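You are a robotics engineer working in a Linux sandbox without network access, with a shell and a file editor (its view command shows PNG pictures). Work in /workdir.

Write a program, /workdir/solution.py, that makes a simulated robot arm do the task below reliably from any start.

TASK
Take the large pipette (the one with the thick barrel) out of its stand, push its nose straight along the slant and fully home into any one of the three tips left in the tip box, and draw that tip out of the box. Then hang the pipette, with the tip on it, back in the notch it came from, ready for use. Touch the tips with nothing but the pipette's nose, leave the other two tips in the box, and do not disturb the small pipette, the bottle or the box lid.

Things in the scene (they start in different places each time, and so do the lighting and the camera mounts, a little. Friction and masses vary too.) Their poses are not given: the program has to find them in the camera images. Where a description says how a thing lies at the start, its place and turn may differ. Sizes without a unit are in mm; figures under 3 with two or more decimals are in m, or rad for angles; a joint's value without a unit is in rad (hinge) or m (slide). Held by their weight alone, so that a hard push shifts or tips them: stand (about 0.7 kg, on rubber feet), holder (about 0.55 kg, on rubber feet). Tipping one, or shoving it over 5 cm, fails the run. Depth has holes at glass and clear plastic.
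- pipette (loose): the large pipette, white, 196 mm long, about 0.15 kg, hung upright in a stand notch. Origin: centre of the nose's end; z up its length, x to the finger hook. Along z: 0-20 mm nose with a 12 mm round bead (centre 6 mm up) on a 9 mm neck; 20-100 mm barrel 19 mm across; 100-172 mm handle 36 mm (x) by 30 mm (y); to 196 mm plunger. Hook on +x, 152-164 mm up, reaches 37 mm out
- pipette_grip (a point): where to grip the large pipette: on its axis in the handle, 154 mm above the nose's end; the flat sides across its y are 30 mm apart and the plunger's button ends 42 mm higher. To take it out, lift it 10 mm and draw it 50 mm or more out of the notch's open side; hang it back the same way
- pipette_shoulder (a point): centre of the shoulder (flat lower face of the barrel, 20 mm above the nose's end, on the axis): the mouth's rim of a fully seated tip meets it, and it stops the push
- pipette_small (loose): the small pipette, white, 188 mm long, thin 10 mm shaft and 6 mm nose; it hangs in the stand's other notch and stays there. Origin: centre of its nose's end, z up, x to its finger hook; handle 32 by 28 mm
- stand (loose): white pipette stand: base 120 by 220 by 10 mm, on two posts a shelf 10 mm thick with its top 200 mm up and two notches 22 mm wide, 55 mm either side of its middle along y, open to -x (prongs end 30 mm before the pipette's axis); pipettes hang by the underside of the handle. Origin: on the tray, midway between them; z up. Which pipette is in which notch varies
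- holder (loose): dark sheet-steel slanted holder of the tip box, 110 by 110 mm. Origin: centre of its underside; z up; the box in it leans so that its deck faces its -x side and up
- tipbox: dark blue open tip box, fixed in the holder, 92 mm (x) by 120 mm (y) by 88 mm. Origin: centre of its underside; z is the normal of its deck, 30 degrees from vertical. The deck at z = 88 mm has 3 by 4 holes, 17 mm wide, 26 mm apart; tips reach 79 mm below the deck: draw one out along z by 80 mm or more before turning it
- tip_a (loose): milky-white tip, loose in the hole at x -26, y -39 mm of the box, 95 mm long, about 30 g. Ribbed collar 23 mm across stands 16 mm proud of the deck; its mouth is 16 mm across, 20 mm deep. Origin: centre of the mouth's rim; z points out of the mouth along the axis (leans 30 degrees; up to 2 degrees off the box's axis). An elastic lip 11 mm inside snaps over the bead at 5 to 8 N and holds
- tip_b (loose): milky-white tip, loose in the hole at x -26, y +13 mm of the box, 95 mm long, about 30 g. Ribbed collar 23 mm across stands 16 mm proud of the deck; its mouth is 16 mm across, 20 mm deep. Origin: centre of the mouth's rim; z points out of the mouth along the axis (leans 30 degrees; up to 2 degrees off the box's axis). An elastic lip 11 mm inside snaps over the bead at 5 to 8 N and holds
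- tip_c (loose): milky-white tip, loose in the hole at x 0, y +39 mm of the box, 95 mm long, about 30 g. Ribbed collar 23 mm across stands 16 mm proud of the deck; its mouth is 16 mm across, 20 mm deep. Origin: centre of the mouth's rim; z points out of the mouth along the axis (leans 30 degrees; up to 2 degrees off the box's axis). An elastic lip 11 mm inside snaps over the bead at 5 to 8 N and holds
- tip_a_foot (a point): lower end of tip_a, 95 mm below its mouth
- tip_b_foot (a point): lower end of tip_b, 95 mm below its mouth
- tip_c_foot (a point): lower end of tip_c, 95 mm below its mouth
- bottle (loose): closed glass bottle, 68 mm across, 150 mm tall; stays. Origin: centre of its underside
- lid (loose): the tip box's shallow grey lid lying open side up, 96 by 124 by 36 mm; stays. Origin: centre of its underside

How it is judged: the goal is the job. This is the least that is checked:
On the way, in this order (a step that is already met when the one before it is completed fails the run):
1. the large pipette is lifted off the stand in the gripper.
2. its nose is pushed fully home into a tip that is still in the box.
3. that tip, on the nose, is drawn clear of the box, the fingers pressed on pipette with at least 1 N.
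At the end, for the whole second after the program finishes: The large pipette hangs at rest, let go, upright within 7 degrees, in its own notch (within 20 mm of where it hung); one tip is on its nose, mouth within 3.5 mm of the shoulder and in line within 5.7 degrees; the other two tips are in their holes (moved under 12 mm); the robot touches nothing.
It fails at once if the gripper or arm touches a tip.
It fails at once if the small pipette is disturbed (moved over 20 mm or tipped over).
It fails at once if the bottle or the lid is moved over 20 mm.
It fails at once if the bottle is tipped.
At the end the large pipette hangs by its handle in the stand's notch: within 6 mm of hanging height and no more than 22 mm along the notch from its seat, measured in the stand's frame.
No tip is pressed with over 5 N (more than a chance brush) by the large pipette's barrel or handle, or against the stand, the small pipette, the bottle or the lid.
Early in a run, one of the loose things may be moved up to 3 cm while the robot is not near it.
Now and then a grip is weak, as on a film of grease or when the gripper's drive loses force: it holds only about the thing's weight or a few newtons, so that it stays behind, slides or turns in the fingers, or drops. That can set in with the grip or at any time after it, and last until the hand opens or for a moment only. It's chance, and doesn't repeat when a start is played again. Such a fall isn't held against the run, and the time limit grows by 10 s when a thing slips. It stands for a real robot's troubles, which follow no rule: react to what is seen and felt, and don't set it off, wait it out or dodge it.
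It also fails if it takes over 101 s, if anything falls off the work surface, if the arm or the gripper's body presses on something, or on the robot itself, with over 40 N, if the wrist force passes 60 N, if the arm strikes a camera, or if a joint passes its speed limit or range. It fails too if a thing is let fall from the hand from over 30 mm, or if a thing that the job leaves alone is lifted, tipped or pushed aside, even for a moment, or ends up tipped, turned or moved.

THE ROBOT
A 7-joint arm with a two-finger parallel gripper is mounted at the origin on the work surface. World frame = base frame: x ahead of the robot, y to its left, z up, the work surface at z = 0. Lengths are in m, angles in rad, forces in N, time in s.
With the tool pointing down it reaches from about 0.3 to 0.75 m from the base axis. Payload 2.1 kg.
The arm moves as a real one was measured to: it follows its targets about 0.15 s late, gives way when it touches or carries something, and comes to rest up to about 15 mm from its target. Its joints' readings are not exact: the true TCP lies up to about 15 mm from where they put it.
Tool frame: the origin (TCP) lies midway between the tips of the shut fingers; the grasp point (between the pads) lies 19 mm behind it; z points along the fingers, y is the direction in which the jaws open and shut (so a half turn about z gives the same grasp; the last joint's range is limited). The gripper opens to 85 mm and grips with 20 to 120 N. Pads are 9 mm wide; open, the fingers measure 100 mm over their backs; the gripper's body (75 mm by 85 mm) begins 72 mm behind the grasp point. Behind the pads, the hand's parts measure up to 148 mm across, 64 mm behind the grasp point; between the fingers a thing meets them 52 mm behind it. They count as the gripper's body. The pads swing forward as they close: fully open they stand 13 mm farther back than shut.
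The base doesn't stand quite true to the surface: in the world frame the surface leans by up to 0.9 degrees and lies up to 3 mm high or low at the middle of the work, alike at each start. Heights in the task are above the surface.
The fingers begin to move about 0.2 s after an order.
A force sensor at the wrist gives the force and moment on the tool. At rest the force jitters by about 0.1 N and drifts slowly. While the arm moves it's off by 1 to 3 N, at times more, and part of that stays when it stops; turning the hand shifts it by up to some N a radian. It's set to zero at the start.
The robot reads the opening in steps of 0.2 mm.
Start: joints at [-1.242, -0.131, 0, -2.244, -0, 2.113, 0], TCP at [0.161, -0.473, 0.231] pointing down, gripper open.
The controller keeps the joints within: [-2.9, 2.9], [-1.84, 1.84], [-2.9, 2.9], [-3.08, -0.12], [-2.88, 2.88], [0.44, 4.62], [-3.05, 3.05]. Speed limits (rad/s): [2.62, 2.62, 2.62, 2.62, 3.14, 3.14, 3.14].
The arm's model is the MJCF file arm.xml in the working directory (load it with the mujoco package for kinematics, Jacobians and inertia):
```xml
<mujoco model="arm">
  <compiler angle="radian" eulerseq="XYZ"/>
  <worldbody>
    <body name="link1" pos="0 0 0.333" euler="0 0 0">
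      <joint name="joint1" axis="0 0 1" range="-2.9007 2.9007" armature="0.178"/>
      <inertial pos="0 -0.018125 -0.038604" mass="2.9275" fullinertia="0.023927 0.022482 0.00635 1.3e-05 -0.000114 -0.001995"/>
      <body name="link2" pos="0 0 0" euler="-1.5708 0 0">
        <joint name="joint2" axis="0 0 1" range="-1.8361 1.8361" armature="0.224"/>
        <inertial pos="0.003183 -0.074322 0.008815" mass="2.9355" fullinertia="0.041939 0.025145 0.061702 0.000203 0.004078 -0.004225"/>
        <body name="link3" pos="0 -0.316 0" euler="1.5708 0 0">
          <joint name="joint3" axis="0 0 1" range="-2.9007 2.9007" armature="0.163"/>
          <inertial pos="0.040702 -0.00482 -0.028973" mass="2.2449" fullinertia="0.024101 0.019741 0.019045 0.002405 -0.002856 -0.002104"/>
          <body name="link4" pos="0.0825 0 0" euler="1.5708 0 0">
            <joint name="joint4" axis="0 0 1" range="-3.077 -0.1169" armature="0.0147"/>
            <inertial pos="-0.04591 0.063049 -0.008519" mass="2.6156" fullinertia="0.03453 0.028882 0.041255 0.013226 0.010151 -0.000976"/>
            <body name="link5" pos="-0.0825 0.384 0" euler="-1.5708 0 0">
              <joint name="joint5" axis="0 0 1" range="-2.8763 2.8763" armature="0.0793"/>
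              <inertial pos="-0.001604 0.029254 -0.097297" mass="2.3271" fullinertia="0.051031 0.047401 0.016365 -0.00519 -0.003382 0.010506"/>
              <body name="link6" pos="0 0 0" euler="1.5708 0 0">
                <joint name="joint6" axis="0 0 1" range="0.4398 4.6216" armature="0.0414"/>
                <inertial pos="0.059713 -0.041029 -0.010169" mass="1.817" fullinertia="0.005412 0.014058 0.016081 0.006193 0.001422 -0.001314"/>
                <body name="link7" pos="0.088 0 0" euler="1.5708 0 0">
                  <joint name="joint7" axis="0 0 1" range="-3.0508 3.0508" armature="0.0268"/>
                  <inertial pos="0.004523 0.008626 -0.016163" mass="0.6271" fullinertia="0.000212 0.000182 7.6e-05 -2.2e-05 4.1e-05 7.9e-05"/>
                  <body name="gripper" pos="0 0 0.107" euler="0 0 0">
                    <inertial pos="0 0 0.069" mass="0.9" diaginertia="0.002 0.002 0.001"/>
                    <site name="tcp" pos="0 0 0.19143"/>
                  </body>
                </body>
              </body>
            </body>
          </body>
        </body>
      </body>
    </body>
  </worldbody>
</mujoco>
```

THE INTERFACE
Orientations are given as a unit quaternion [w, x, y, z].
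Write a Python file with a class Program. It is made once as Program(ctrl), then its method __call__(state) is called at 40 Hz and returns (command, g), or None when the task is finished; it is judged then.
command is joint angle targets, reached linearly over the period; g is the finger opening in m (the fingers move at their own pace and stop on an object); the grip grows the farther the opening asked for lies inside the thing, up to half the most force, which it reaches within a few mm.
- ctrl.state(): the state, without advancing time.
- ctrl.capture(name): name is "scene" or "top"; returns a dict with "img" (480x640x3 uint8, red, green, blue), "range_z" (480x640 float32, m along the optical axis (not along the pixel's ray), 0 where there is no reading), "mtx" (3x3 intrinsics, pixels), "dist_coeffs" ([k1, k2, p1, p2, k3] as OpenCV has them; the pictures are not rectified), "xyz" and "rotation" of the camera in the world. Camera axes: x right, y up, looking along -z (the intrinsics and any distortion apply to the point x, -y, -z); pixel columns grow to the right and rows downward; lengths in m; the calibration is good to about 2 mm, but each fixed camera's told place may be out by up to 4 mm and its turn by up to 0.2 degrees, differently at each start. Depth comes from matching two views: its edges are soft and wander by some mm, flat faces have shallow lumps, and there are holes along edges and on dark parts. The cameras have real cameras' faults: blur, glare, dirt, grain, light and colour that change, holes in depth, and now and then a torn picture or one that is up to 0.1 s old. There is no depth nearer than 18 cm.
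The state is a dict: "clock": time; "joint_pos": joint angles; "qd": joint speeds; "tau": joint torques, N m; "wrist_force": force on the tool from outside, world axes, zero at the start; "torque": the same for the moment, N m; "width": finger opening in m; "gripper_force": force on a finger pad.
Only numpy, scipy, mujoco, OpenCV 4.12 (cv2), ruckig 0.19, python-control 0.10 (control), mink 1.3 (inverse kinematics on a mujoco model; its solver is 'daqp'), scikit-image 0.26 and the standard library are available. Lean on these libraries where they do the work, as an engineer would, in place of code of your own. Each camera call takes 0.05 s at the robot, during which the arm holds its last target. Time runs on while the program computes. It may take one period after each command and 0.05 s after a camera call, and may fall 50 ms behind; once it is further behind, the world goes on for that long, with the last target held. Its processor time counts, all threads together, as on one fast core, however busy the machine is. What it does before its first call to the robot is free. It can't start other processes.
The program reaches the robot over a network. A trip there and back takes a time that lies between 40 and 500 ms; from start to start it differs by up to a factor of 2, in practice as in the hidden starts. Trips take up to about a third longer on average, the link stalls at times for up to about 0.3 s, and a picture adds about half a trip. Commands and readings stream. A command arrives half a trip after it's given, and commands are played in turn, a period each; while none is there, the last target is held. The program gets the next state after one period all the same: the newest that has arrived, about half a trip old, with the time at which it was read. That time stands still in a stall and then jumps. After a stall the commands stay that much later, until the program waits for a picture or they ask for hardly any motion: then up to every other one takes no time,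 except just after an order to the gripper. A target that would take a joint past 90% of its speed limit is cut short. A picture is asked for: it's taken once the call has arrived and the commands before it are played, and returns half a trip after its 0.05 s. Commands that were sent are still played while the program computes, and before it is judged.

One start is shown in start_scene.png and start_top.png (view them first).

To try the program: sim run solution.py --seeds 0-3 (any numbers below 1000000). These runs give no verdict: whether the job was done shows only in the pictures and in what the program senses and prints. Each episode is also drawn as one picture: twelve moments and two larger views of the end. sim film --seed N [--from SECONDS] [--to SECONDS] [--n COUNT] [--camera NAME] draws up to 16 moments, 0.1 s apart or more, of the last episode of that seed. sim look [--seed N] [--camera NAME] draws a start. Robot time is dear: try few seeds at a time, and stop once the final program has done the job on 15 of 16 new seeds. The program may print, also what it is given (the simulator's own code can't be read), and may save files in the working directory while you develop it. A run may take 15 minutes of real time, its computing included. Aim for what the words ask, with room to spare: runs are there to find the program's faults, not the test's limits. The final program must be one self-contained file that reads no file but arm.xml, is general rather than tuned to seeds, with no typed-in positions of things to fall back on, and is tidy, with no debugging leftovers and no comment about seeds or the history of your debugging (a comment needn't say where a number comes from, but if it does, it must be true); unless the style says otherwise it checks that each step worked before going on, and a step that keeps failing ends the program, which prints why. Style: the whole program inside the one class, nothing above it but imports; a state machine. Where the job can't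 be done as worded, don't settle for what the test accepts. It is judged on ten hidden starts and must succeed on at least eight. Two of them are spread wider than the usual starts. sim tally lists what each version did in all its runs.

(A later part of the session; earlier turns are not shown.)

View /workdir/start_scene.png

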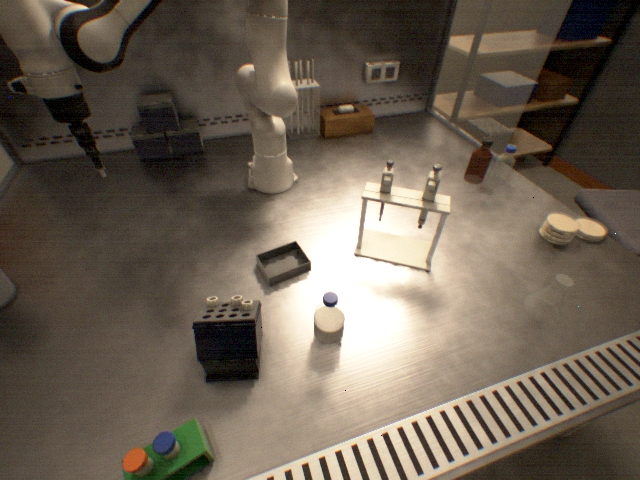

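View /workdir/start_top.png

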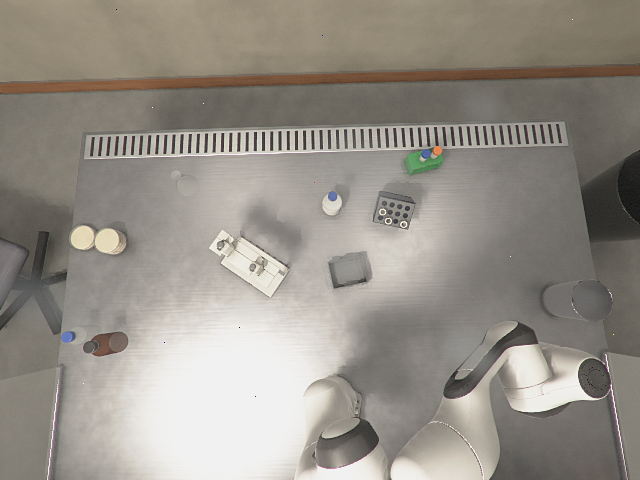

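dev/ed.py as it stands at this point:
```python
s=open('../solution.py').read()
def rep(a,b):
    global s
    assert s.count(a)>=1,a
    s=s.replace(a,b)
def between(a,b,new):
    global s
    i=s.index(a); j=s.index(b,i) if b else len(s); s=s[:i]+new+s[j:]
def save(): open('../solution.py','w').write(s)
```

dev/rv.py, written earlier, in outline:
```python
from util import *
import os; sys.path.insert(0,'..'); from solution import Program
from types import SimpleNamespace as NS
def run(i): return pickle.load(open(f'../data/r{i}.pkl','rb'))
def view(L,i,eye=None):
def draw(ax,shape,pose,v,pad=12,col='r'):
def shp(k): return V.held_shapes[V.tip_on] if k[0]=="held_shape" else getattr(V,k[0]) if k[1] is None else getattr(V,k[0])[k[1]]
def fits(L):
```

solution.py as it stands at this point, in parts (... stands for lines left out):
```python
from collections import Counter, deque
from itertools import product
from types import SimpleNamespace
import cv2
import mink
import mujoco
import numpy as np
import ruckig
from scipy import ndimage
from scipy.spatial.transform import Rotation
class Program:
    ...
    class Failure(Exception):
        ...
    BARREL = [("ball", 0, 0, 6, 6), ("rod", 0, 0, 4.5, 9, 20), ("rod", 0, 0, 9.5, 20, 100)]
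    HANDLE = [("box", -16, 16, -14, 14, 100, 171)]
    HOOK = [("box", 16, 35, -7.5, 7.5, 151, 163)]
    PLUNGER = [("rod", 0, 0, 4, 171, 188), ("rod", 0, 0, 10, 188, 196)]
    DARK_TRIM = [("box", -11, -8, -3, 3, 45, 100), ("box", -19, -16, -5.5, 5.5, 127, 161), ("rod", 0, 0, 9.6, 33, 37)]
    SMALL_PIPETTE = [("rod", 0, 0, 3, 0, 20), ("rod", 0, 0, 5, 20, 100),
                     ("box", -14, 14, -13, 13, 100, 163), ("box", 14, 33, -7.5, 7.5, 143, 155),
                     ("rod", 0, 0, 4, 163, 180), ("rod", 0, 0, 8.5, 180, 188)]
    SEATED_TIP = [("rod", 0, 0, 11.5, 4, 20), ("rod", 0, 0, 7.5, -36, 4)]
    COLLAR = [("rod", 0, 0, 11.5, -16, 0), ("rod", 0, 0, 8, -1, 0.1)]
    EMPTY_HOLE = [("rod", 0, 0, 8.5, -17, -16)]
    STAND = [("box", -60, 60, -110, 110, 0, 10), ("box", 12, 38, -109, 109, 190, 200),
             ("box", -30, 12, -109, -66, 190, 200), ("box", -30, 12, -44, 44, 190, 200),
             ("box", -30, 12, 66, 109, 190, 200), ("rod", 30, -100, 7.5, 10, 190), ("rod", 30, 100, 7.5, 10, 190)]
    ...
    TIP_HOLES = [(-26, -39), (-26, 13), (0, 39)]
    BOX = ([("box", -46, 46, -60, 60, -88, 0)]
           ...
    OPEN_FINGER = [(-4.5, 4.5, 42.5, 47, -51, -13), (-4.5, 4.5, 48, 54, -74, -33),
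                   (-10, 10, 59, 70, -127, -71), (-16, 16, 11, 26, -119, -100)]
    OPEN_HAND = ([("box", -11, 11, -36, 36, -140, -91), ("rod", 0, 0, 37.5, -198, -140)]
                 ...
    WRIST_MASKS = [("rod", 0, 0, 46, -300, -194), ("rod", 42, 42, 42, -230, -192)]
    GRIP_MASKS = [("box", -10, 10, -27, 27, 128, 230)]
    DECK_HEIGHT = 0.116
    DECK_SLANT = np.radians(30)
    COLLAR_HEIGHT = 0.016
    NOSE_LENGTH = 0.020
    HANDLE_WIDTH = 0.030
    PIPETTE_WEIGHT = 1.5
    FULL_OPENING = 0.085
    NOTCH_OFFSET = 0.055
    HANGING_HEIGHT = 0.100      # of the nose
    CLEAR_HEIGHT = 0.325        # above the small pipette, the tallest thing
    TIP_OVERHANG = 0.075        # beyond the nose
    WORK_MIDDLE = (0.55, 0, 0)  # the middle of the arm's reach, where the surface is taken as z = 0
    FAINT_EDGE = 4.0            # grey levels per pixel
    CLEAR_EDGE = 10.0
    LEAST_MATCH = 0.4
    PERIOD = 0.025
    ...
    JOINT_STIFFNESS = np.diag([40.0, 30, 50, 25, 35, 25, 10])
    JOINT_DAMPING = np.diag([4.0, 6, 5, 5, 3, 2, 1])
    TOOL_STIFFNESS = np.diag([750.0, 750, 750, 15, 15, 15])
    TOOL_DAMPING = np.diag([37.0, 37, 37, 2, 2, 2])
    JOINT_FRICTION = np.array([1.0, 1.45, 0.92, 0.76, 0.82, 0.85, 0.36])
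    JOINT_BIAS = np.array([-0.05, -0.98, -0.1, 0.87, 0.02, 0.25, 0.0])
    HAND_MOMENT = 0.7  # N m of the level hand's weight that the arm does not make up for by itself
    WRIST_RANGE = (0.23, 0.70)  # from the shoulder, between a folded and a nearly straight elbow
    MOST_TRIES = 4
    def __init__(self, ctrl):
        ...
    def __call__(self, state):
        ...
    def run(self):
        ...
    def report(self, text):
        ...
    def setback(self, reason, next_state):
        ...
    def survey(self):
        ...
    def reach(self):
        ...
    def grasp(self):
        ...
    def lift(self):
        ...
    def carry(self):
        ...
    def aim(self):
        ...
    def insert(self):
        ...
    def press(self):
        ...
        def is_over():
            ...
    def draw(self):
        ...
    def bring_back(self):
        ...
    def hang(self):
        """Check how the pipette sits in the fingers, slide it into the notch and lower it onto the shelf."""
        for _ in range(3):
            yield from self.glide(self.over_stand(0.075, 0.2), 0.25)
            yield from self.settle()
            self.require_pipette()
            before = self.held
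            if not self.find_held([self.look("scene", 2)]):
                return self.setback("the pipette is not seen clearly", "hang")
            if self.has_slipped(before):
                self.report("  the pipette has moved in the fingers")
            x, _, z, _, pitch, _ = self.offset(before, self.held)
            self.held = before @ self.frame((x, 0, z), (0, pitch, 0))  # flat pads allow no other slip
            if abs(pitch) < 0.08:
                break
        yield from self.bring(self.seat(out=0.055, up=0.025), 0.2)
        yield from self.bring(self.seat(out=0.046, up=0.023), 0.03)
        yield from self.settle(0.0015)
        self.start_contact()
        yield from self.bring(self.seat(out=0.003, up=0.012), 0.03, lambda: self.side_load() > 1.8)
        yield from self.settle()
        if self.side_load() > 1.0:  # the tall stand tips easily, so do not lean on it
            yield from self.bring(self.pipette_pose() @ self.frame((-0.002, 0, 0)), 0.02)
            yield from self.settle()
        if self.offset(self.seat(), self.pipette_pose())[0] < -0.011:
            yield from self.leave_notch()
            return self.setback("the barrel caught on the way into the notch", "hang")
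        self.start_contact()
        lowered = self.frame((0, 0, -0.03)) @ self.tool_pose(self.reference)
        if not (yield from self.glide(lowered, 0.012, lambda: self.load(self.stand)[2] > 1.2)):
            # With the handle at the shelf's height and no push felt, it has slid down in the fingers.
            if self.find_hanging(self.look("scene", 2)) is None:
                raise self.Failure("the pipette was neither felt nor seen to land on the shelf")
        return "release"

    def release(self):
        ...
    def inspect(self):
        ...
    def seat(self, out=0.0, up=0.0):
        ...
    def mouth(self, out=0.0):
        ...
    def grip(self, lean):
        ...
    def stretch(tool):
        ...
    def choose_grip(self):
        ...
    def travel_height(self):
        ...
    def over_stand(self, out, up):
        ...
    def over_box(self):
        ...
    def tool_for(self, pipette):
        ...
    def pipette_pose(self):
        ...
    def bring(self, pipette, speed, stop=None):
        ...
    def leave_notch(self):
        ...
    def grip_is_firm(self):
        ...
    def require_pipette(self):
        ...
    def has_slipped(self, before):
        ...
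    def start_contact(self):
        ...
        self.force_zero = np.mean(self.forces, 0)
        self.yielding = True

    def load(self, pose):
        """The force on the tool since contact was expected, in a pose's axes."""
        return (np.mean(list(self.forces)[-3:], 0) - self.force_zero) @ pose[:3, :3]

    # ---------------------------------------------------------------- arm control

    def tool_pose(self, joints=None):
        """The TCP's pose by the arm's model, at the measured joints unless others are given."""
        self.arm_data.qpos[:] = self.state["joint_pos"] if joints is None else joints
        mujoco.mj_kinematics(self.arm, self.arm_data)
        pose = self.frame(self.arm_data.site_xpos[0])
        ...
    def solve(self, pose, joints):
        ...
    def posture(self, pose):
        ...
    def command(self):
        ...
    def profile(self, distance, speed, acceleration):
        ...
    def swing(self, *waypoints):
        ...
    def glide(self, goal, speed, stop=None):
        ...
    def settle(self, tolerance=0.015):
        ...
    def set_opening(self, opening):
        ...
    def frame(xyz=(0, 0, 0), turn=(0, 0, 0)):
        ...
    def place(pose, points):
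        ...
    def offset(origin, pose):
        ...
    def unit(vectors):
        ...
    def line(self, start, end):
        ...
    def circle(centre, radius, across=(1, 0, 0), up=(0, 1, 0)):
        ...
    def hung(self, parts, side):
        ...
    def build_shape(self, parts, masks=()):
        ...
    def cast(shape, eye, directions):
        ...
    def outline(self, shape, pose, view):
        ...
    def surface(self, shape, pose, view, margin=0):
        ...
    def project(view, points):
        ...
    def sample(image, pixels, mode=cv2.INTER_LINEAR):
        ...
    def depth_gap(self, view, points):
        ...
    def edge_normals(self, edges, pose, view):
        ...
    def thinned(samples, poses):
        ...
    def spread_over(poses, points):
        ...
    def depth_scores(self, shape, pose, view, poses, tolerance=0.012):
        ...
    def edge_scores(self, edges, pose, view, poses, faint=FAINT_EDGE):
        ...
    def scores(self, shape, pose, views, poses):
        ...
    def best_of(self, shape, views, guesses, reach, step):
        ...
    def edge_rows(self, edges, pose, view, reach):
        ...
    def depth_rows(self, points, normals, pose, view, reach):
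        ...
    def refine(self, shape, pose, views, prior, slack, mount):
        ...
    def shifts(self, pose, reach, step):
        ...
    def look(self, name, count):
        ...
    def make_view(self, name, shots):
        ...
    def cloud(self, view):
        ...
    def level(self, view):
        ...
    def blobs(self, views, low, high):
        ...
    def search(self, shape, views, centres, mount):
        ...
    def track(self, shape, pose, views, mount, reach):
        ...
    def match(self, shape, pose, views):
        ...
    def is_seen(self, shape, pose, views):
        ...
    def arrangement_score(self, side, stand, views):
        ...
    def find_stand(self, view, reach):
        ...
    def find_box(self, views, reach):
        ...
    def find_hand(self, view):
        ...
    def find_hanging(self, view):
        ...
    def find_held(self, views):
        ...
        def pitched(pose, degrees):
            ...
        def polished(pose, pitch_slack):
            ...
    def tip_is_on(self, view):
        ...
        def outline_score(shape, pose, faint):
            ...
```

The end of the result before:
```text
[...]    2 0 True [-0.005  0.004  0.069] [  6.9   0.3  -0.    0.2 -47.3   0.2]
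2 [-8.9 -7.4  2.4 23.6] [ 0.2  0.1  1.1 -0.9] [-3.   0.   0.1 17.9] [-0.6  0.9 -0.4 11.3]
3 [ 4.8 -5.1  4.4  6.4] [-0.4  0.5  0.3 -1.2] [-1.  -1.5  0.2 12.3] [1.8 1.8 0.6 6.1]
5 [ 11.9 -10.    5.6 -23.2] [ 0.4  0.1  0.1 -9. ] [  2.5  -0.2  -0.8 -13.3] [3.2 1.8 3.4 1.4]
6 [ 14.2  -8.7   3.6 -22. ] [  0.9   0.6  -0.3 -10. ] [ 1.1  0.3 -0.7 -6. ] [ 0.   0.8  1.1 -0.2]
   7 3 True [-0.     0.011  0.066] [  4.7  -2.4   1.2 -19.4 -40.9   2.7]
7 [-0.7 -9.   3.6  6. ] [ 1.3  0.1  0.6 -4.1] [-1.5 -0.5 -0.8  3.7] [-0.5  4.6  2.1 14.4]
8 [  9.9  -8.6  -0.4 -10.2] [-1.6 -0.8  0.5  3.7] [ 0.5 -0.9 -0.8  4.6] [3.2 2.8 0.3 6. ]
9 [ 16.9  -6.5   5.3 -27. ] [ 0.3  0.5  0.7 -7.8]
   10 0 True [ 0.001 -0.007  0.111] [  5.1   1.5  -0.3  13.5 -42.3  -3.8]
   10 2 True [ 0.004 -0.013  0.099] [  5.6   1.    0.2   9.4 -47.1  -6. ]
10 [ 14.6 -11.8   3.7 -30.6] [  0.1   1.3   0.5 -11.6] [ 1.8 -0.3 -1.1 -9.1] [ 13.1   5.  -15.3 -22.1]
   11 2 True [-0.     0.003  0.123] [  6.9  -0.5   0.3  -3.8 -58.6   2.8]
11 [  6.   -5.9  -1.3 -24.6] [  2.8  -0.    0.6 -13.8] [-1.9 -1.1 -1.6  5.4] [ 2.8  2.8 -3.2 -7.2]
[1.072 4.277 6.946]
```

```bash
cd /workdir/dev; python - <<'E'
from ed import *
between("            # With the handle at",'''        return "release"

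    def release''','''            yield from self.bring(self.seat(out=0.003, up=0.012), 0.03)
            yield from self.leave_notch()
            return self.setback("the handle was not felt to land on the shelf", "hang")
''')
rep('''    # ---------------------------------------------------------------- arm control''','''    def side_load(self):
        return np.linalg.norm(self.load(self.stand)[:2])

    # ---------------------------------------------------------------- arm control''')
save()
E
python - <<'E'
from rv import *
for s in (0,1,2,3,5,6,7,8,9,10,11):
    L=run(s)
    for i,k in enumerate(L['looks']):
        if k['nm']=='lift':
            v=view(L,i); X=V.pipette_pose(); P=V.shifts(X,(.002,.002,.016),.002); sc=V.scores(V.pipette_shape,X,[v],P); print(s,V.offset(X,P[sc.argmax()])[:3]*1000,sc.max().round(2),k['st']['width'])
E
cat ../solution.py; awk 'length>120' ../solution.py
```

```text
0 [ 0. -0.  0.] 0.7 0.028911999999999997
1 [ 2. -0. -2.] 0.51 0.028495999999999997
2 [ 0. -2.  0.] 0.56 0.029328
3 [ 0. -2.  0.] 0.56 0.028911999999999997
5 [ 2.  0. -0.] 0.64 0.029536
6 [ 0. -0.  0.] 0.67 0.028495999999999997
7 [2. 2. 2.] 0.63 0.030576
7 [ 0. -0.  2.] 0.57 0.028703999999999997
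8 [ 2. -2. -4.] 0.5 0.028495999999999997
9 [ 2. -0.  2.] 0.55 0.028911999999999997
10 [ 0.  2. -0.] 0.68 0.028703999999999997
11 [-2.  2. -2.] 0.59 0.028911999999999997
from collections import Counter, deque
from itertools import product
from types import SimpleNamespace

import cv2
import mink
import mujoco
import numpy as np
import ruckig
from scipy import ndimage
from scipy.spatial.transform import Rotation


class Program:
    """Fit a tip to the large pipette and hang the pipette back in its notch.

    A state machine: each state is a generator that yields once per control period and
    returns the next state's name. Things are found by fitting shape models to picture
    edges and depth. The hand and the held pipette are measured in the same pictures as
    their targets, so that the arm's and the cameras' errors cancel.
    """

    class Failure(Exception):
        """The job cannot go on."""

    # Shapes in mm, each in its own frame: ("box", x0, x1, y0, y1, z0, z1),
    # ("rod", x, y, radius, z0, z1) and ("ball", x, y, z, radius).
    # The handles are drawn slightly small because their corners are rounded.
    BARREL = [("ball", 0, 0, 6, 6), ("rod", 0, 0, 4.5, 9, 20), ("rod", 0, 0, 9.5, 20, 100)]
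    HANDLE = [("box", -16, 16, -14, 14, 100, 171)]
    HOOK = [("box", 16, 35, -7.5, 7.5, 151, 163)]
    PLUNGER = [("rod", 0, 0, 4, 171, 188), ("rod", 0, 0, 10, 188, 196)]
    DARK_TRIM = [("box", -11, -8, -3, 3, 45, 100), ("box", -19, -16, -5.5, 5.5, 127, 161), ("rod", 0, 0, 9.6, 33, 37)]
    SMALL_PIPETTE = [("rod", 0, 0, 3, 0, 20), ("rod", 0, 0, 5, 20, 100),
                     ("box", -14, 14, -13, 13, 100, 163), ("box", 14, 33, -7.5, 7.5, 143, 155),
                     ("rod", 0, 0, 4, 163, 180), ("rod", 0, 0, 8.5, 180, 188)]
    SEATED_TIP = [("rod", 0, 0, 11.5, 4, 20), ("rod", 0, 0, 7.5, -36, 4)]
    COLLAR = [("rod", 0, 0, 11.5, -16, 0), ("rod", 0, 0, 8, -1, 0.1)]
    EMPTY_HOLE = [("rod", 0, 0, 8.5, -17, -16)]
    STAND = [("box", -60, 60, -110, 110, 0, 10), ("box", 12, 38, -109, 109, 190, 200),
             ("box", -30, 12, -109, -66, 190, 200), ("box", -30, 12, -44, 44, 190, 200),
             ("box", -30, 12, 66, 109, 190, 200), ("rod", 30, -100, 7.5, 10, 190), ("rod", 30, 100, 7.5, 10, 190)]
    # The tip box's frame is at the middle of its deck.
    TIP_HOLES = [(-26, -39), (-26, 13), (0, 39)]
    BOX = ([("box", -46, 46, -60, 60, -88, 0)]
           + [("rod", x, y, 8.5, -1, 0.1) for x in (-26, 0, 26) for y in (-39, -13, 13, 39)]
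           + [("rod", x, y, 11.5, 0, 16) for x, y in TIP_HOLES]
           + [("rod", x, y, 8, 15, 16.1) for x, y in TIP_HOLES])
    OPEN_FINGER = [(-4.5, 4.5, 42.5, 47, -51, -13), (-4.5, 4.5, 48, 54, -74, -33),
                   (-10, 10, 59, 70, -127, -71), (-16, 16, 11, 26, -119, -100)]
    OPEN_HAND = ([("box", -11, 11, -36, 36, -140, -91), ("rod", 0, 0, 37.5, -198, -140)]
                 + [("box", *sizes) for sizes in OPEN_FINGER]
                 + [("box", x0, x1, -y1, -y0, z0, z1) for x0, x1, y0, y1, z0, z1 in OPEN_FINGER])
    WRIST_MASKS = [("rod", 0, 0, 46, -300, -194), ("rod", 42, 42, 42, -230, -192)]
    GRIP_MASKS = [("box", -10, 10, -27, 27, 128, 230)]

    DECK_HEIGHT = 0.116
    DECK_SLANT = np.radians(30)
    COLLAR_HEIGHT = 0.016
    NOSE_LENGTH = 0.020
    HANDLE_WIDTH = 0.030
    PIPETTE_WEIGHT = 1.5
    FULL_OPENING = 0.085
    NOTCH_OFFSET = 0.055
    HANGING_HEIGHT = 0.100      # of the nose
    CLEAR_HEIGHT = 0.325        # above the small pipette, the tallest thing
    TIP_OVERHANG = 0.075        # beyond the nose
    WORK_MIDDLE = (0.55, 0, 0)  # the middle of the arm's reach, where the surface is taken as z = 0
    FAINT_EDGE = 4.0            # grey levels per pixel
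    CLEAR_EDGE = 10.0
    LEAST_MATCH = 0.4

    PERIOD = 0.025
    # The arm acts as a joint spring and damper in parallel with a Cartesian pair at the flange.
    JOINT_STIFFNESS = np.diag([40.0, 30, 50, 25, 35, 25, 10])
    JOINT_DAMPING = np.diag([4.0, 6, 5, 5, 3, 2, 1])
    TOOL_STIFFNESS = np.diag([750.0, 750, 750, 15, 15, 15])
    TOOL_DAMPING = np.diag([37.0, 37, 37, 2, 2, 2])
    JOINT_FRICTION = np.array([1.0, 1.45, 0.92, 0.76, 0.82, 0.85, 0.36])
    JOINT_BIAS = np.array([-0.05, -0.98, -0.1, 0.87, 0.02, 0.25, 0.0])
    HAND_MOMENT = 0.7  # N m of the level hand's weight that the arm does not make up for by itself
    WRIST_RANGE = (0.23, 0.70)  # from the shoulder, between a folded and a nearly straight elbow

    MOST_TRIES = 4

    def __init__(self, ctrl):
        self.box_shape = self.build_shape(self.BOX)
        self.hand_shape = self.build_shape(self.OPEN_HAND, self.WRIST_MASKS)
        self.pipette_shape = self.build_shape(self.HANDLE + self.HOOK + self.PLUNGER)
        held = self.BARREL + self.HANDLE + self.HOOK + self.DARK_TRIM
        self.held_shapes = {False: self.build_shape(held, self.GRIP_MASKS),
                            True: self.build_shape(held + self.SEATED_TIP[:1], self.GRIP_MASKS)}
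        self.tip_shape = self.build_shape(self.SEATED_TIP)
        self.collar_shape = self.build_shape(self.COLLAR)
        self.hole_shape = self.build_shape(self.EMPTY_HOLE)
        large = self.BARREL + self.HANDLE + self.HOOK + self.PLUNGER
        self.stand_shapes = {side: self.build_shape(self.STAND + self.hung(large, side)
                                                    + self.hung(self.SMALL_PIPETTE, -side)) for side in (-1, 1)}
        self.box_mount = self.frame((0, 0, self.DECK_HEIGHT), (0, -self.DECK_SLANT, 0))
        self.rays, self.depth_scales = {}, {}
        self.table = self.stand = self.side = self.box = self.top_eye = None
        self.hole = self.TIP_HOLES[0]
        self.roll = 0.0  # of the pipette about its axis at the tip box
        self.aim_offsets = deque([0, 0.005, -0.005])  # along the deck's slope, where the cameras see least

        self.arm = mujoco.MjModel.from_xml_path("arm.xml")
        self.arm.jnt_range[3, 1] = -0.55  # keeps the elbow short of straight
        self.arm_data = mujoco.MjData(self.arm)
        self.solver = mink.Configuration(self.arm)
        self.tool_task = mink.FrameTask("tcp", "site", position_cost=1.0, orientation_cost=0.3)
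        self.elbow_task = mink.PostureTask(self.arm, cost=[0, 0, 1.0, 0, 0, 0, 0])
        self.elbow_task.set_target(np.zeros(7))
        self.limits = [mink.ConfigurationLimit(self.arm, min_distance_from_limits=0.06)]

        self.ctrl = ctrl
        self.state = ctrl.state()
        self.reference = np.array(self.state["joint_pos"], float)
        self.history = deque([self.reference] * 32, maxlen=32)
        self.forces = deque([np.zeros(3)], maxlen=8)
        self.direction = np.zeros(7)     # which way each joint's friction is offset, -1 to 1
        self.trim = np.zeros((2, 7))     # learnt torque for each direction
        self.yielding = False            # in contact, errors are not worked against
        self.force_zero = np.zeros(3)
        self.payload = 0.0
        self.opening = self.FULL_OPENING
        self.ideal_grip = self.grip(0.0)
        self.held = self.ideal_grip      # the pipette as seen, in the modelled TCP's frame
        self.held_at_stand = None        # the same when it was gripped
        self.tip_on = False
        self.machine = self.run()

    def __call__(self, state):
        self.state = state
        self.forces.append(np.array(state["wrist_force"]))
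        try:
            next(self.machine)
        except StopIteration:
            return None
        return self.command(), self.opening

    # ------------------------------------------------------------- state machine

    def run(self):
        states = {"survey": self.survey, "reach": self.reach, "grasp": self.grasp, "lift": self.lift,
                  "carry": self.carry, "aim": self.aim, "insert": self.insert, "press": self.press,
                  "draw": self.draw, "bring back": self.bring_back, "hang": self.hang,
                  "release": self.release, "inspect": self.inspect}
        tries, name = Counter(), "survey"
        try:
            while name != "done":
                if tries[name] == self.MOST_TRIES:
                    raise self.Failure(f"'{name}' has been tried {self.MOST_TRIES} times")
                tries[name] += 1
                self.report(name)
                name = yield from states[name]()
            self.report("done: the pipette hangs in its notch with a tip on")
        except self.Failure as failure:
            self.report(f"stopped: {failure}")

    def report(self, text):
        print(f"{self.state['clock']:5.1f} s  {text}")

    def setback(self, reason, next_state):
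        self.report(f"  {reason}")
        return next_state

    def survey(self):
        """Find the surface, the stand, the large pipette's notch and the tip box."""
        yield
        self.depth_scales = {}
        views = [self.look("scene", 3), self.look("top", 1)]
        self.top_eye = views[1].eye
        slope = np.mean([self.level(view) for view in views], 0)
        self.table = self.frame(self.WORK_MIDDLE, (slope[1], -slope[0], 0))
        stand = self.search(self.stand_shapes[1], views, self.blobs(views, 0.19, 0.30), np.eye(4))
        self.box = self.search(self.box_shape, views, self.blobs(views, 0.09, 0.15), self.box_mount)
        if stand is None or self.box is None:
            return self.setback("the stand or the tip box is not in sight", "survey")
        fits = {side: self.track(shape, stand, views, np.eye(4), 0.012) for side, shape in self.stand_shapes.items()}
        self.side = max(fits, key=lambda side: self.arrangement_score(side, fits[side], views))
        self.stand = fits[self.side]
        if not (self.is_seen(self.stand_shapes[self.side], self.stand, views) and self.find_box(views, 0.012)):
            return self.setback("the stand or the tip box does not match its model", "survey")
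        self.choose_grip()
        return "reach"

    def reach(self):
        """Bring the open hand over the large pipette, rising before it swings across."""
        above = self.posture(self.over_stand(0, 0.135))
        yield from self.swing(np.r_[self.reference[0], above[1:]], above)
        return "grasp"

    def grasp(self):
        """Measure the hand against the pipette, lower it round the handle and close it."""
        self.opening = self.FULL_OPENING
        yield from self.glide(self.over_stand(0, 0.085), 0.1)
        yield from self.set_opening(self.FULL_OPENING)
        yield from self.settle()
        view = self.look("scene", 3)
        hand = self.find_hand(view)
        if hand is None or not self.find_stand(view, 0.036):
            return self.setback("the hand or the stand is not seen clearly", "grasp")
        this, other = (self.arrangement_score(side, self.stand, [view]) for side in (self.side, -self.side))
        if self.held_at_stand is None and other > this:
            self.side = -self.side
            return self.setback("the large pipette is in the other notch", "grasp")
        pipette = self.find_hanging(view)
        if pipette is None:
            return self.setback("the pipette is not seen in its notch", "grasp")
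        self.choose_grip()
        self.held = np.linalg.inv(self.tool_pose()) @ hand @ self.ideal_grip
        yield from self.glide(self.over_stand(0, 0.07), 0.08)
        self.opening = 0.055
        yield from self.bring(pipette, 0.06)
        self.opening = 0.042
        yield from self.settle(0.0015)
        self.yielding = True
        yield from self.set_opening(0.0)
        yield from self.settle()
        self.held = self.held_at_stand = np.linalg.inv(self.tool_pose()) @ pipette
        if not self.grip_is_firm():
            return self.setback("the fingers have no firm hold on the handle", "release")
        return "lift"

    def lift(self):
        """Raise the pipette off the shelf and see that it came along."""
        self.payload = self.PIPETTE_WEIGHT
        yield from self.bring(self.pipette_pose() @ self.frame((0, 0, 0.014)), 0.04)
        yield from self.settle()
        pose, view = self.pipette_pose(), self.look("scene", 1)
        poses = self.shifts(pose, (0.002, 0.002, 0.016), 0.002)
        sag = -self.offset(pose, poses[self.scores(self.pipette_shape, pose, [view], poses).argmax()])[2]
        if sag > 0.007 or not self.grip_is_firm():
            yield from self.bring(pose @ self.frame((0, 0, min(sag - 0.014, 0))), 0.03)
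            return self.setback("the pipette slips in the fingers", "release")
        if self.tip_on:
            yield from self.leave_notch()
            return "hang"
        return "carry"

    def carry(self):
        """Take the pipette over to the tip, with its hook turned away so that the top camera sees the nose."""
        yield from self.leave_notch()
        yield from self.glide(self.over_stand(0.075, self.travel_height() - self.HANGING_HEIGHT), 0.3)
        self.require_pipette()
        self.held, self.roll = self.ideal_grip, 0.0
        if self.stretch(self.tool_for(self.mouth(-0.04))) < self.WRIST_RANGE[0]:
            self.hole = self.TIP_HOLES[2]  # the tip farthest from the robot
        joints = self.posture(self.tool_for(self.mouth(0.07)))
        x, y, _ = self.place(np.linalg.inv(self.mouth()), self.top_eye)
        wrist = np.clip((joints[6] - np.arctan2(-y, -x) + np.pi) % (2 * np.pi) - np.pi, -2.6, 2.6)
        self.roll, joints[6] = joints[6] - wrist, wrist
        yield from self.swing(self.solve(self.over_box(), joints))
        return "aim"

    def aim(self):
        """Measure the nose against the tip with both cameras, from afar and then from close by."""
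        for distance, speed, pictures, reach in ((0.07, 0.25, 1, 0.036), (0.035, 0.06, 2, 0.003)):
            yield from self.bring(self.mouth(distance), speed)
            yield from self.settle()
            self.require_pipette()
            views = [self.look("scene", pictures), self.look("top", pictures)]
            if not (self.find_box(views, reach) and self.find_held(views)):
                return self.setback("the tip box or the pipette is not seen clearly", "aim")
            if abs(self.offset(self.ideal_grip, self.held)[4]) > 0.15 or not self.grip_is_firm():
                return self.setback("the grip has given way; taking a fresh one at the stand", "bring back")
        return "insert"

    def insert(self):
        """Slide the nose along the tip's axis into its mouth, as far as the lip."""
        self.held = self.held @ self.frame(self.aim_offsets[0] * self.box[:3, 0] @ self.mouth()[:3, :3])
        yield from self.bring(self.mouth(0.028), 0.04)
        yield from self.bring(self.mouth(0.006), 0.025)
        yield from self.settle(0.0015)
        self.start_contact()
< truncated lines 288-751 >
... pose, view)
        if not len(points):
            return np.zeros(len(poses))
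        gap = self.depth_gap(view, self.spread_over(poses, self.thinned(points, poses)))
        return np.nan_to_num(1 - np.minimum((gap / tolerance) ** 2, 1), nan=0.3).mean(1)

    def edge_scores(self, edges, pose, view, poses, faint=FAINT_EDGE):
        """Agreement with the picture's edges, 0 to 1, of each of several poses near `pose`."""
        edges = self.thinned(edges, poses)
        _, normals = self.edge_normals(edges, pose, view)
        pixels, _ = self.project(view, self.spread_over(poses, edges[:, :3]))
        slope = self.sample(view.slope, pixels)
        across, down = slope[..., 0], slope[..., 1]
        return ((across * normals[:, 0] + down * normals[:, 1]) ** 2 / (across ** 2 + down ** 2 + faint ** 2)).mean(1)

    def scores(self, shape, pose, views, poses):
        """Agreement, 0 to 1, with the edges in all views and the depth in the first."""
        edges = [self.edge_scores(self.outline(shape, pose, view), pose, view, poses) for view in views]
        return 0.65 * np.mean(edges, 0) + 0.35 * self.depth_scores(shape, pose, views[0], poses)

    def best_of(self, shape, views, guesses, reach, step):
        """The best-scoring pose on grids round the guesses."""
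        grids = [self.shifts(guess, reach, step) for guess in guesses]
        scores = [self.scores(shape, guess, views, grid) for guess, grid in zip(guesses, grids)]
        return np.concatenate(grids)[np.argmax(scores)]

    def edge_rows(self, edges, pose, view, reach):
        """Least-squares rows (Jacobian, residual, weight) that pull edges onto those in the picture."""
        pixels, normals = self.edge_normals(edges, pose, view)
        steps = np.arange(-2 * reach - 0.5, 2 * reach + 0.6, 0.25)
        probes = pixels[:, None] + steps[:, None] * normals[:, None]
        slope = np.abs((self.sample(view.slope, probes, cv2.INTER_CUBIC) * normals[:, None]).sum(2))
        slope = ndimage.gaussian_filter1d(slope, 1.2, axis=1, mode="nearest")
        peaks = (slope[:, 1:-1] > slope[:, :-2]) & (slope[:, 1:-1] >= slope[:, 2:])
        best = 1 + np.argmax(peaks * np.sqrt(slope[:, 1:-1]) * np.exp(-0.5 * (steps[1:-1] / reach) ** 2), 1)
        before, peak, after = (slope[np.arange(len(best)), best + k] for k in (-1, 0, 1))
        miss = steps[best] + 0.125 * np.clip((after - before) / (2 * peak - before - after + 1e-9), -1, 1)
        weight = peaks.any(1) * peak ** 2 / (peak ** 2 + self.FAINT_EDGE ** 2) / (1 + (miss / reach * 1.5) ** 2) ** 2
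        points = self.place(pose, edges[:, :3])
        moved, _ = self.project(view, points[:, None] + 1e-4 * pose[:3, :3].T)
        along = ((moved - pixels[:, None]) * normals[:, None]).sum(2) / 1e-4
        return np.c_[along, np.cross(edges[:, :3], along)], miss, weight

    def depth_rows(self, points, normals, pose, view, reach):
        """Least-squares rows (Jacobian, residual, weight) that pull faces onto the measured depth."""
        world = self.place(pose, points)
        sight = (world - view.eye) / self.project(view, world)[1][:, None]
        miss = self.depth_gap(view, world) * (sight @ pose[:3, :3] * normals).sum(1)
        weight = 1 / (1 + (miss / (0.004 * reach)) ** 2) ** 2 / 0.008 ** 2
        return np.c_[normals, np.cross(points, normals)], np.nan_to_num(miss), np.nan_to_num(weight)

    def refine(self, shape, pose, views, prior, slack, mount):
        """Gauss-Newton fit to edges and depth; `slack` is the prior's spread in the frame the shape is mounted on."""
        lever, foot = mink.SE3.from_matrix(mount).adjoint(), np.linalg.inv(mount)
        for reach in (2.0, 1.0):
            edges = [(self.outline(shape, pose, view), view) for view in views]
            faces = [(*self.surface(shape, pose, view, 2), view) for view in views if view.name == "scene"]
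            for _ in range(4):
                rows = [(lever, self.offset(pose @ foot, prior @ foot), 1 / np.square(slack))]
                rows += [self.edge_rows(edge, pose, view, reach) for edge, view in edges]
                rows += [self.depth_rows(points, normals, pose, view, reach)
                         for points, normals, view in faces if len(points)]
                jacobian, miss, weight = (np.concatenate(column) for column in zip(*rows))
                step = np.linalg.solve(jacobian.T * weight @ jacobian, jacobian.T @ (weight * miss))
                pose = pose @ self.frame(step[:3], step[3:])
        return pose

    def shifts(self, pose, reach, step):
        """Copies of a pose moved over a grid along its own axes."""
        grid = np.array(list(product(*(np.arange(-r, r + step / 2, step) for r in reach))))
        poses = np.tile(pose, (len(grid), 1, 1))
        poses[:, :3, 3] = self.place(pose, grid)
        return poses

    # ---------------------------------------------------------------- perception

    def look(self, name, count):
        shots = [self.ctrl.capture(name) for _ in range(count)]
        self.state = self.ctrl.state()
        if name == "top":
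            self.top_eye = np.array(shots[0]["xyz"])
        return self.make_view(name, shots)

    def make_view(self, name, shots):
        """Merge pictures of a still scene from one camera."""
        matrix, distortion = np.array(shots[0]["mtx"]), np.array(shots[0]["dist_coeffs"])
        if name not in self.rays:
            grid = np.dstack(np.meshgrid(np.arange(640.0), np.arange(480.0)))
            flat = cv2.undistortPoints(grid.reshape(-1, 1, 2), matrix, distortion).reshape(grid.shape)
            self.rays[name] = np.dstack([flat, np.ones(grid.shape[:2])])
        grey = np.mean([cv2.cvtColor(shot["img"].astype(np.float32), cv2.COLOR_RGB2GRAY) for shot in shots], 0)
        grey = 20 * np.sqrt(grey + 10)
        depths = np.array([shot["range_z"] for shot in shots]) * self.depth_scales.get(name, 1.0)
        return SimpleNamespace(
            name=name, matrix=matrix, distortion=distortion, rays=self.rays[name], eye=np.array(shots[0]["xyz"]),
            axes=Rotation.from_quat(shots[0]["rotation"], scalar_first=True).as_matrix() * (1, -1, -1),
            slope=np.dstack([cv2.Scharr(grey, -1, 1, 0), cv2.Scharr(grey, -1, 0, 1)]) / 32,
            depth=depths.sum(0) / np.maximum((depths > 0).sum(0), 1).astype(np.float32))

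    def cloud(self, view):
        """World points of the depth image that lie within the arm's reach."""
        points = (view.rays * view.depth[..., None])[view.depth > 0] @ view.axes.T + view.eye
        return points[(points[:, 0] > 0.15) & (np.hypot(points[:, 0], points[:, 1]) < 0.92)]

    def level(self, view):
        """Find the work surface and scale the depth image to put it at z = 0; return its slopes."""
        points = self.cloud(view)[::7]
        basis = np.c_[points[:, :2] - self.WORK_MIDDLE[:2], np.ones(len(points))]
        plane = np.zeros(3)
        for band in (0.04, 0.015, 0.007, 0.006):
            near = np.abs(points[:, 2] - basis @ plane) < band
            plane = np.linalg.lstsq(basis[near], points[near, 2], rcond=None)[0]
        self.depth_scales[view.name] = float(view.eye[2] / (view.eye[2] - plane[2]))
        view.depth *= self.depth_scales[view.name]
        return plane[:2]

    def blobs(self, views, low, high):
        """Centres of the largest connected patches between two heights, in the surface's frame."""
        points = self.place(np.linalg.inv(self.table), np.vstack([self.cloud(view) for view in views]))
        cells = (points[(points[:, 2] > low) & (points[:, 2] < high), :2] / 0.008 + 128).astype(int)
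        grid = np.zeros((256, 256), np.uint8)
        grid[cells[:, 1], cells[:, 0]] = 1
        _, _, stats, centres = cv2.connectedComponentsWithStats(grid)
        areas = stats[1:, cv2.CC_STAT_AREA]
        return [(centres[1 + i] - 127.5) * 0.008 for i in np.argsort(-areas)[:3] if areas[i] > 60]

    def search(self, shape, views, centres, mount):
        """The best depth match of a thing standing near one of the centres, at any turn."""
        found = []
        for centre, yaw in product(centres, np.radians(np.arange(-180, 180, 10))):
            foot = self.table @ self.frame((*centre, 0), (0, 0, yaw))
            poses = self.shifts(foot, (0.03, 0.03, 0), 0.0075) @ mount
            scores = sum(self.depth_scores(shape, foot @ mount, view, poses, 0.018) for view in views)
            found.append((scores.max(), poses[scores.argmax()]))
        return max(found, key=lambda match: match[0])[1] if found else None

    def track(self, shape, pose, views, mount, reach):
        """Fit a standing thing near a known pose, and shift the top view to agree with the scene view."""
        scene, found = views[0], []
        for yaw in np.radians(np.arange(-9, 10, 3) if reach > 0.01 else [0]):
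            foot = pose @ np.linalg.inv(mount) @ self.frame(turn=(0, 0, yaw))
            poses = self.shifts(foot, (reach, reach, 0), 0.003) @ mount
            scores = self.edge_scores(self.outline(shape, foot @ mount, scene), foot @ mount, scene, poses)
            scores += sum(self.depth_scores(shape, foot @ mount, view, poses) for view in views)
            found.append((scores.max(), poses[scores.argmax()]))
        pose = max(found, key=lambda match: match[0])[1]
        x, y, _, _, _, yaw = self.offset(self.table, pose @ np.linalg.inv(mount))
        prior = self.table @ self.frame((x, y, 0), (0, 0, yaw)) @ mount
        slack = (0.01, 0.01, 0.002, 0.002, 0.002, 0.05)
        pose = self.refine(shape, prior, [scene], prior, slack, mount)
        for view in views[1:]:
            poses = self.shifts(pose, (0.012, 0.012, 0), 0.002)
            seen = poses[self.edge_scores(self.outline(shape, pose, view), pose, view, poses).argmax()]
            seen = self.refine(shape, seen, [view], seen, slack, mount)
            view.eye = view.eye + pose[:3, 3] - seen[:3, 3]
            pose = self.refine(shape, pose, views, prior, slack, mount)
        return pose

    def match(self, shape, pose, views):
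        return self.scores(shape, pose, views, [pose])[0]

    def is_seen(self, shape, pose, views):
        return self.match(shape, pose, views) > self.LEAST_MATCH

    def arrangement_score(self, side, stand, views):
        """How well the pictures show the large pipette in the notch on one side and the small one in the other."""
        shape = self.stand_shapes[side]
        poses = self.shifts(stand, (0.002, 0.001, 0.001), 0.001)
        total = 0.0
        for (view, weight), notch in product(zip(views, (2, 1)), (-self.NOTCH_OFFSET, self.NOTCH_OFFSET)):
            edges = self.outline(shape, stand, view)
            _, y, z = edges[:, :3].T
            telling = (np.abs(y - notch) < 0.02) & ((z > 0.24) | (z > 0.09) & (z < 0.185))
            if telling.any():
                total += weight * self.edge_scores(edges[telling], stand, view, poses, self.CLEAR_EDGE).max()
        return total

    def find_stand(self, view, reach):
        """Update the stand's pose; return whether it was seen."""
        shape = self.stand_shapes[self.side]
        pose = self.track(shape, self.stand, [view], np.eye(4), reach)
        seen = self.is_seen(shape, pose, [view])
        if seen:
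            self.stand = pose
        return seen

    def find_box(self, views, reach):
        """Update the tip box's pose; return whether it was seen."""
        pose = self.track(self.box_shape, self.box, views, self.box_mount, reach)
        seen = self.is_seen(self.box_shape, pose, views)
        if seen:
            self.box = pose
        return seen

    def find_hand(self, view):
        """The open hand's true pose, or None."""
        tool = self.tool_pose()
        pose = self.best_of(self.hand_shape, [view], [tool], (0.024, 0.024, 0.02), 0.004)
        pose = self.refine(self.hand_shape, pose, [view], pose, (0.01,) * 6, np.eye(4))
        return pose if self.is_seen(self.hand_shape, pose, [view]) else None

    def find_hanging(self, view):
        """The large pipette's pose along its notch, or None."""
        poses = self.shifts(self.seat(out=0.014), (0.016, 0, 0), 0.001)
        pose = poses[self.scores(self.pipette_shape, self.seat(), [view], poses).argmax()]
        return pose if self.is_seen(self.pipette_shape, pose, [view]) else None

    def find_held(self, views):
        """Update the pipette's pose in the hand, allowing that it slid or turned; return whether it was seen."""
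        shape, scene, mount = self.held_shapes[self.tip_on], views[0], self.frame((0, 0, -0.14))

        def pitched(pose, degrees):
            return [pose @ self.frame((0, 0, 0.14), (0, pitch, 0)) @ mount for pitch in np.radians(degrees)]

        def polished(pose, pitch_slack):
            slack = (0.01, 0.01, 0.01, 0.02, pitch_slack, 0.02)
            rough = self.refine(shape, pose, views, pose, slack, mount)
            # Only the few edges that run across the pipette tell where it is along its length.
            edges, poses = self.outline(shape, rough, scene), self.shifts(rough, (0, 0, 0.02), 0.001)
            scores = 2 * self.edge_scores(edges[np.abs(edges[:, 5]) < 0.5], rough, scene, poses)
            scores += self.depth_scores(shape, rough, scene, poses)
            return self.refine(shape, poses[scores.argmax()], views, pose, slack, mount)

        pose = polished(self.best_of(shape, views, [self.pipette_pose()], (0.027, 0.027, 0.018), 0.003), 0.02)
        guesses = pitched(self.pipette_pose() @ self.frame((0, 0, -0.014)), range(-48, 49, 8))
        slipped = self.best_of(shape, [scene], guesses, (0.021, 0.021, 0.042), 0.007)
        for degrees, reach in ((3, 0.008), (1.5, 0.004)):
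            guesses = pitched(slipped, degrees * np.arange(-3, 4))
            slipped = polished(self.best_of(shape, views, guesses, (reach,) * 3, reach / 3), 0.1)
        if self.match(shape, slipped, views) > self.match(shape, pose, views) + 0.03:
            pose = slipped
        seen = self.is_seen(shape, pose, views)
        if seen:
            self.held = np.linalg.inv(self.tool_pose()) @ pose
        return seen

    def tip_is_on(self, view):
        """Whether two of three signs show: the tip's outline on the nose, its depth there, and its empty hole."""
        def outline_score(shape, pose, faint):
            poses = self.shifts(pose, (0.001,) * 3, 0.001)
            return self.edge_scores(self.outline(shape, pose, view), pose, view, poses, faint).max()

        pipette, mouth = self.pipette_pose(), self.mouth()
        hole, collar = (outline_score(shape, mouth, self.CLEAR_EDGE) for shape in (self.hole_shape, self.collar_shape))
        return sum([outline_score(self.tip_shape, pipette, self.FAINT_EDGE) > 0.4,
                    self.depth_scores(self.tip_shape, pipette, view, [pipette], 0.04)[0] > 0.55,
                    hole > collar + 0.2]) >= 2
        for share in self.profile(max(np.linalg.norm(step[:3]), 0.15 * np.linalg.norm(step[3:])), speed, 0.2 + 2 * speed):
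```

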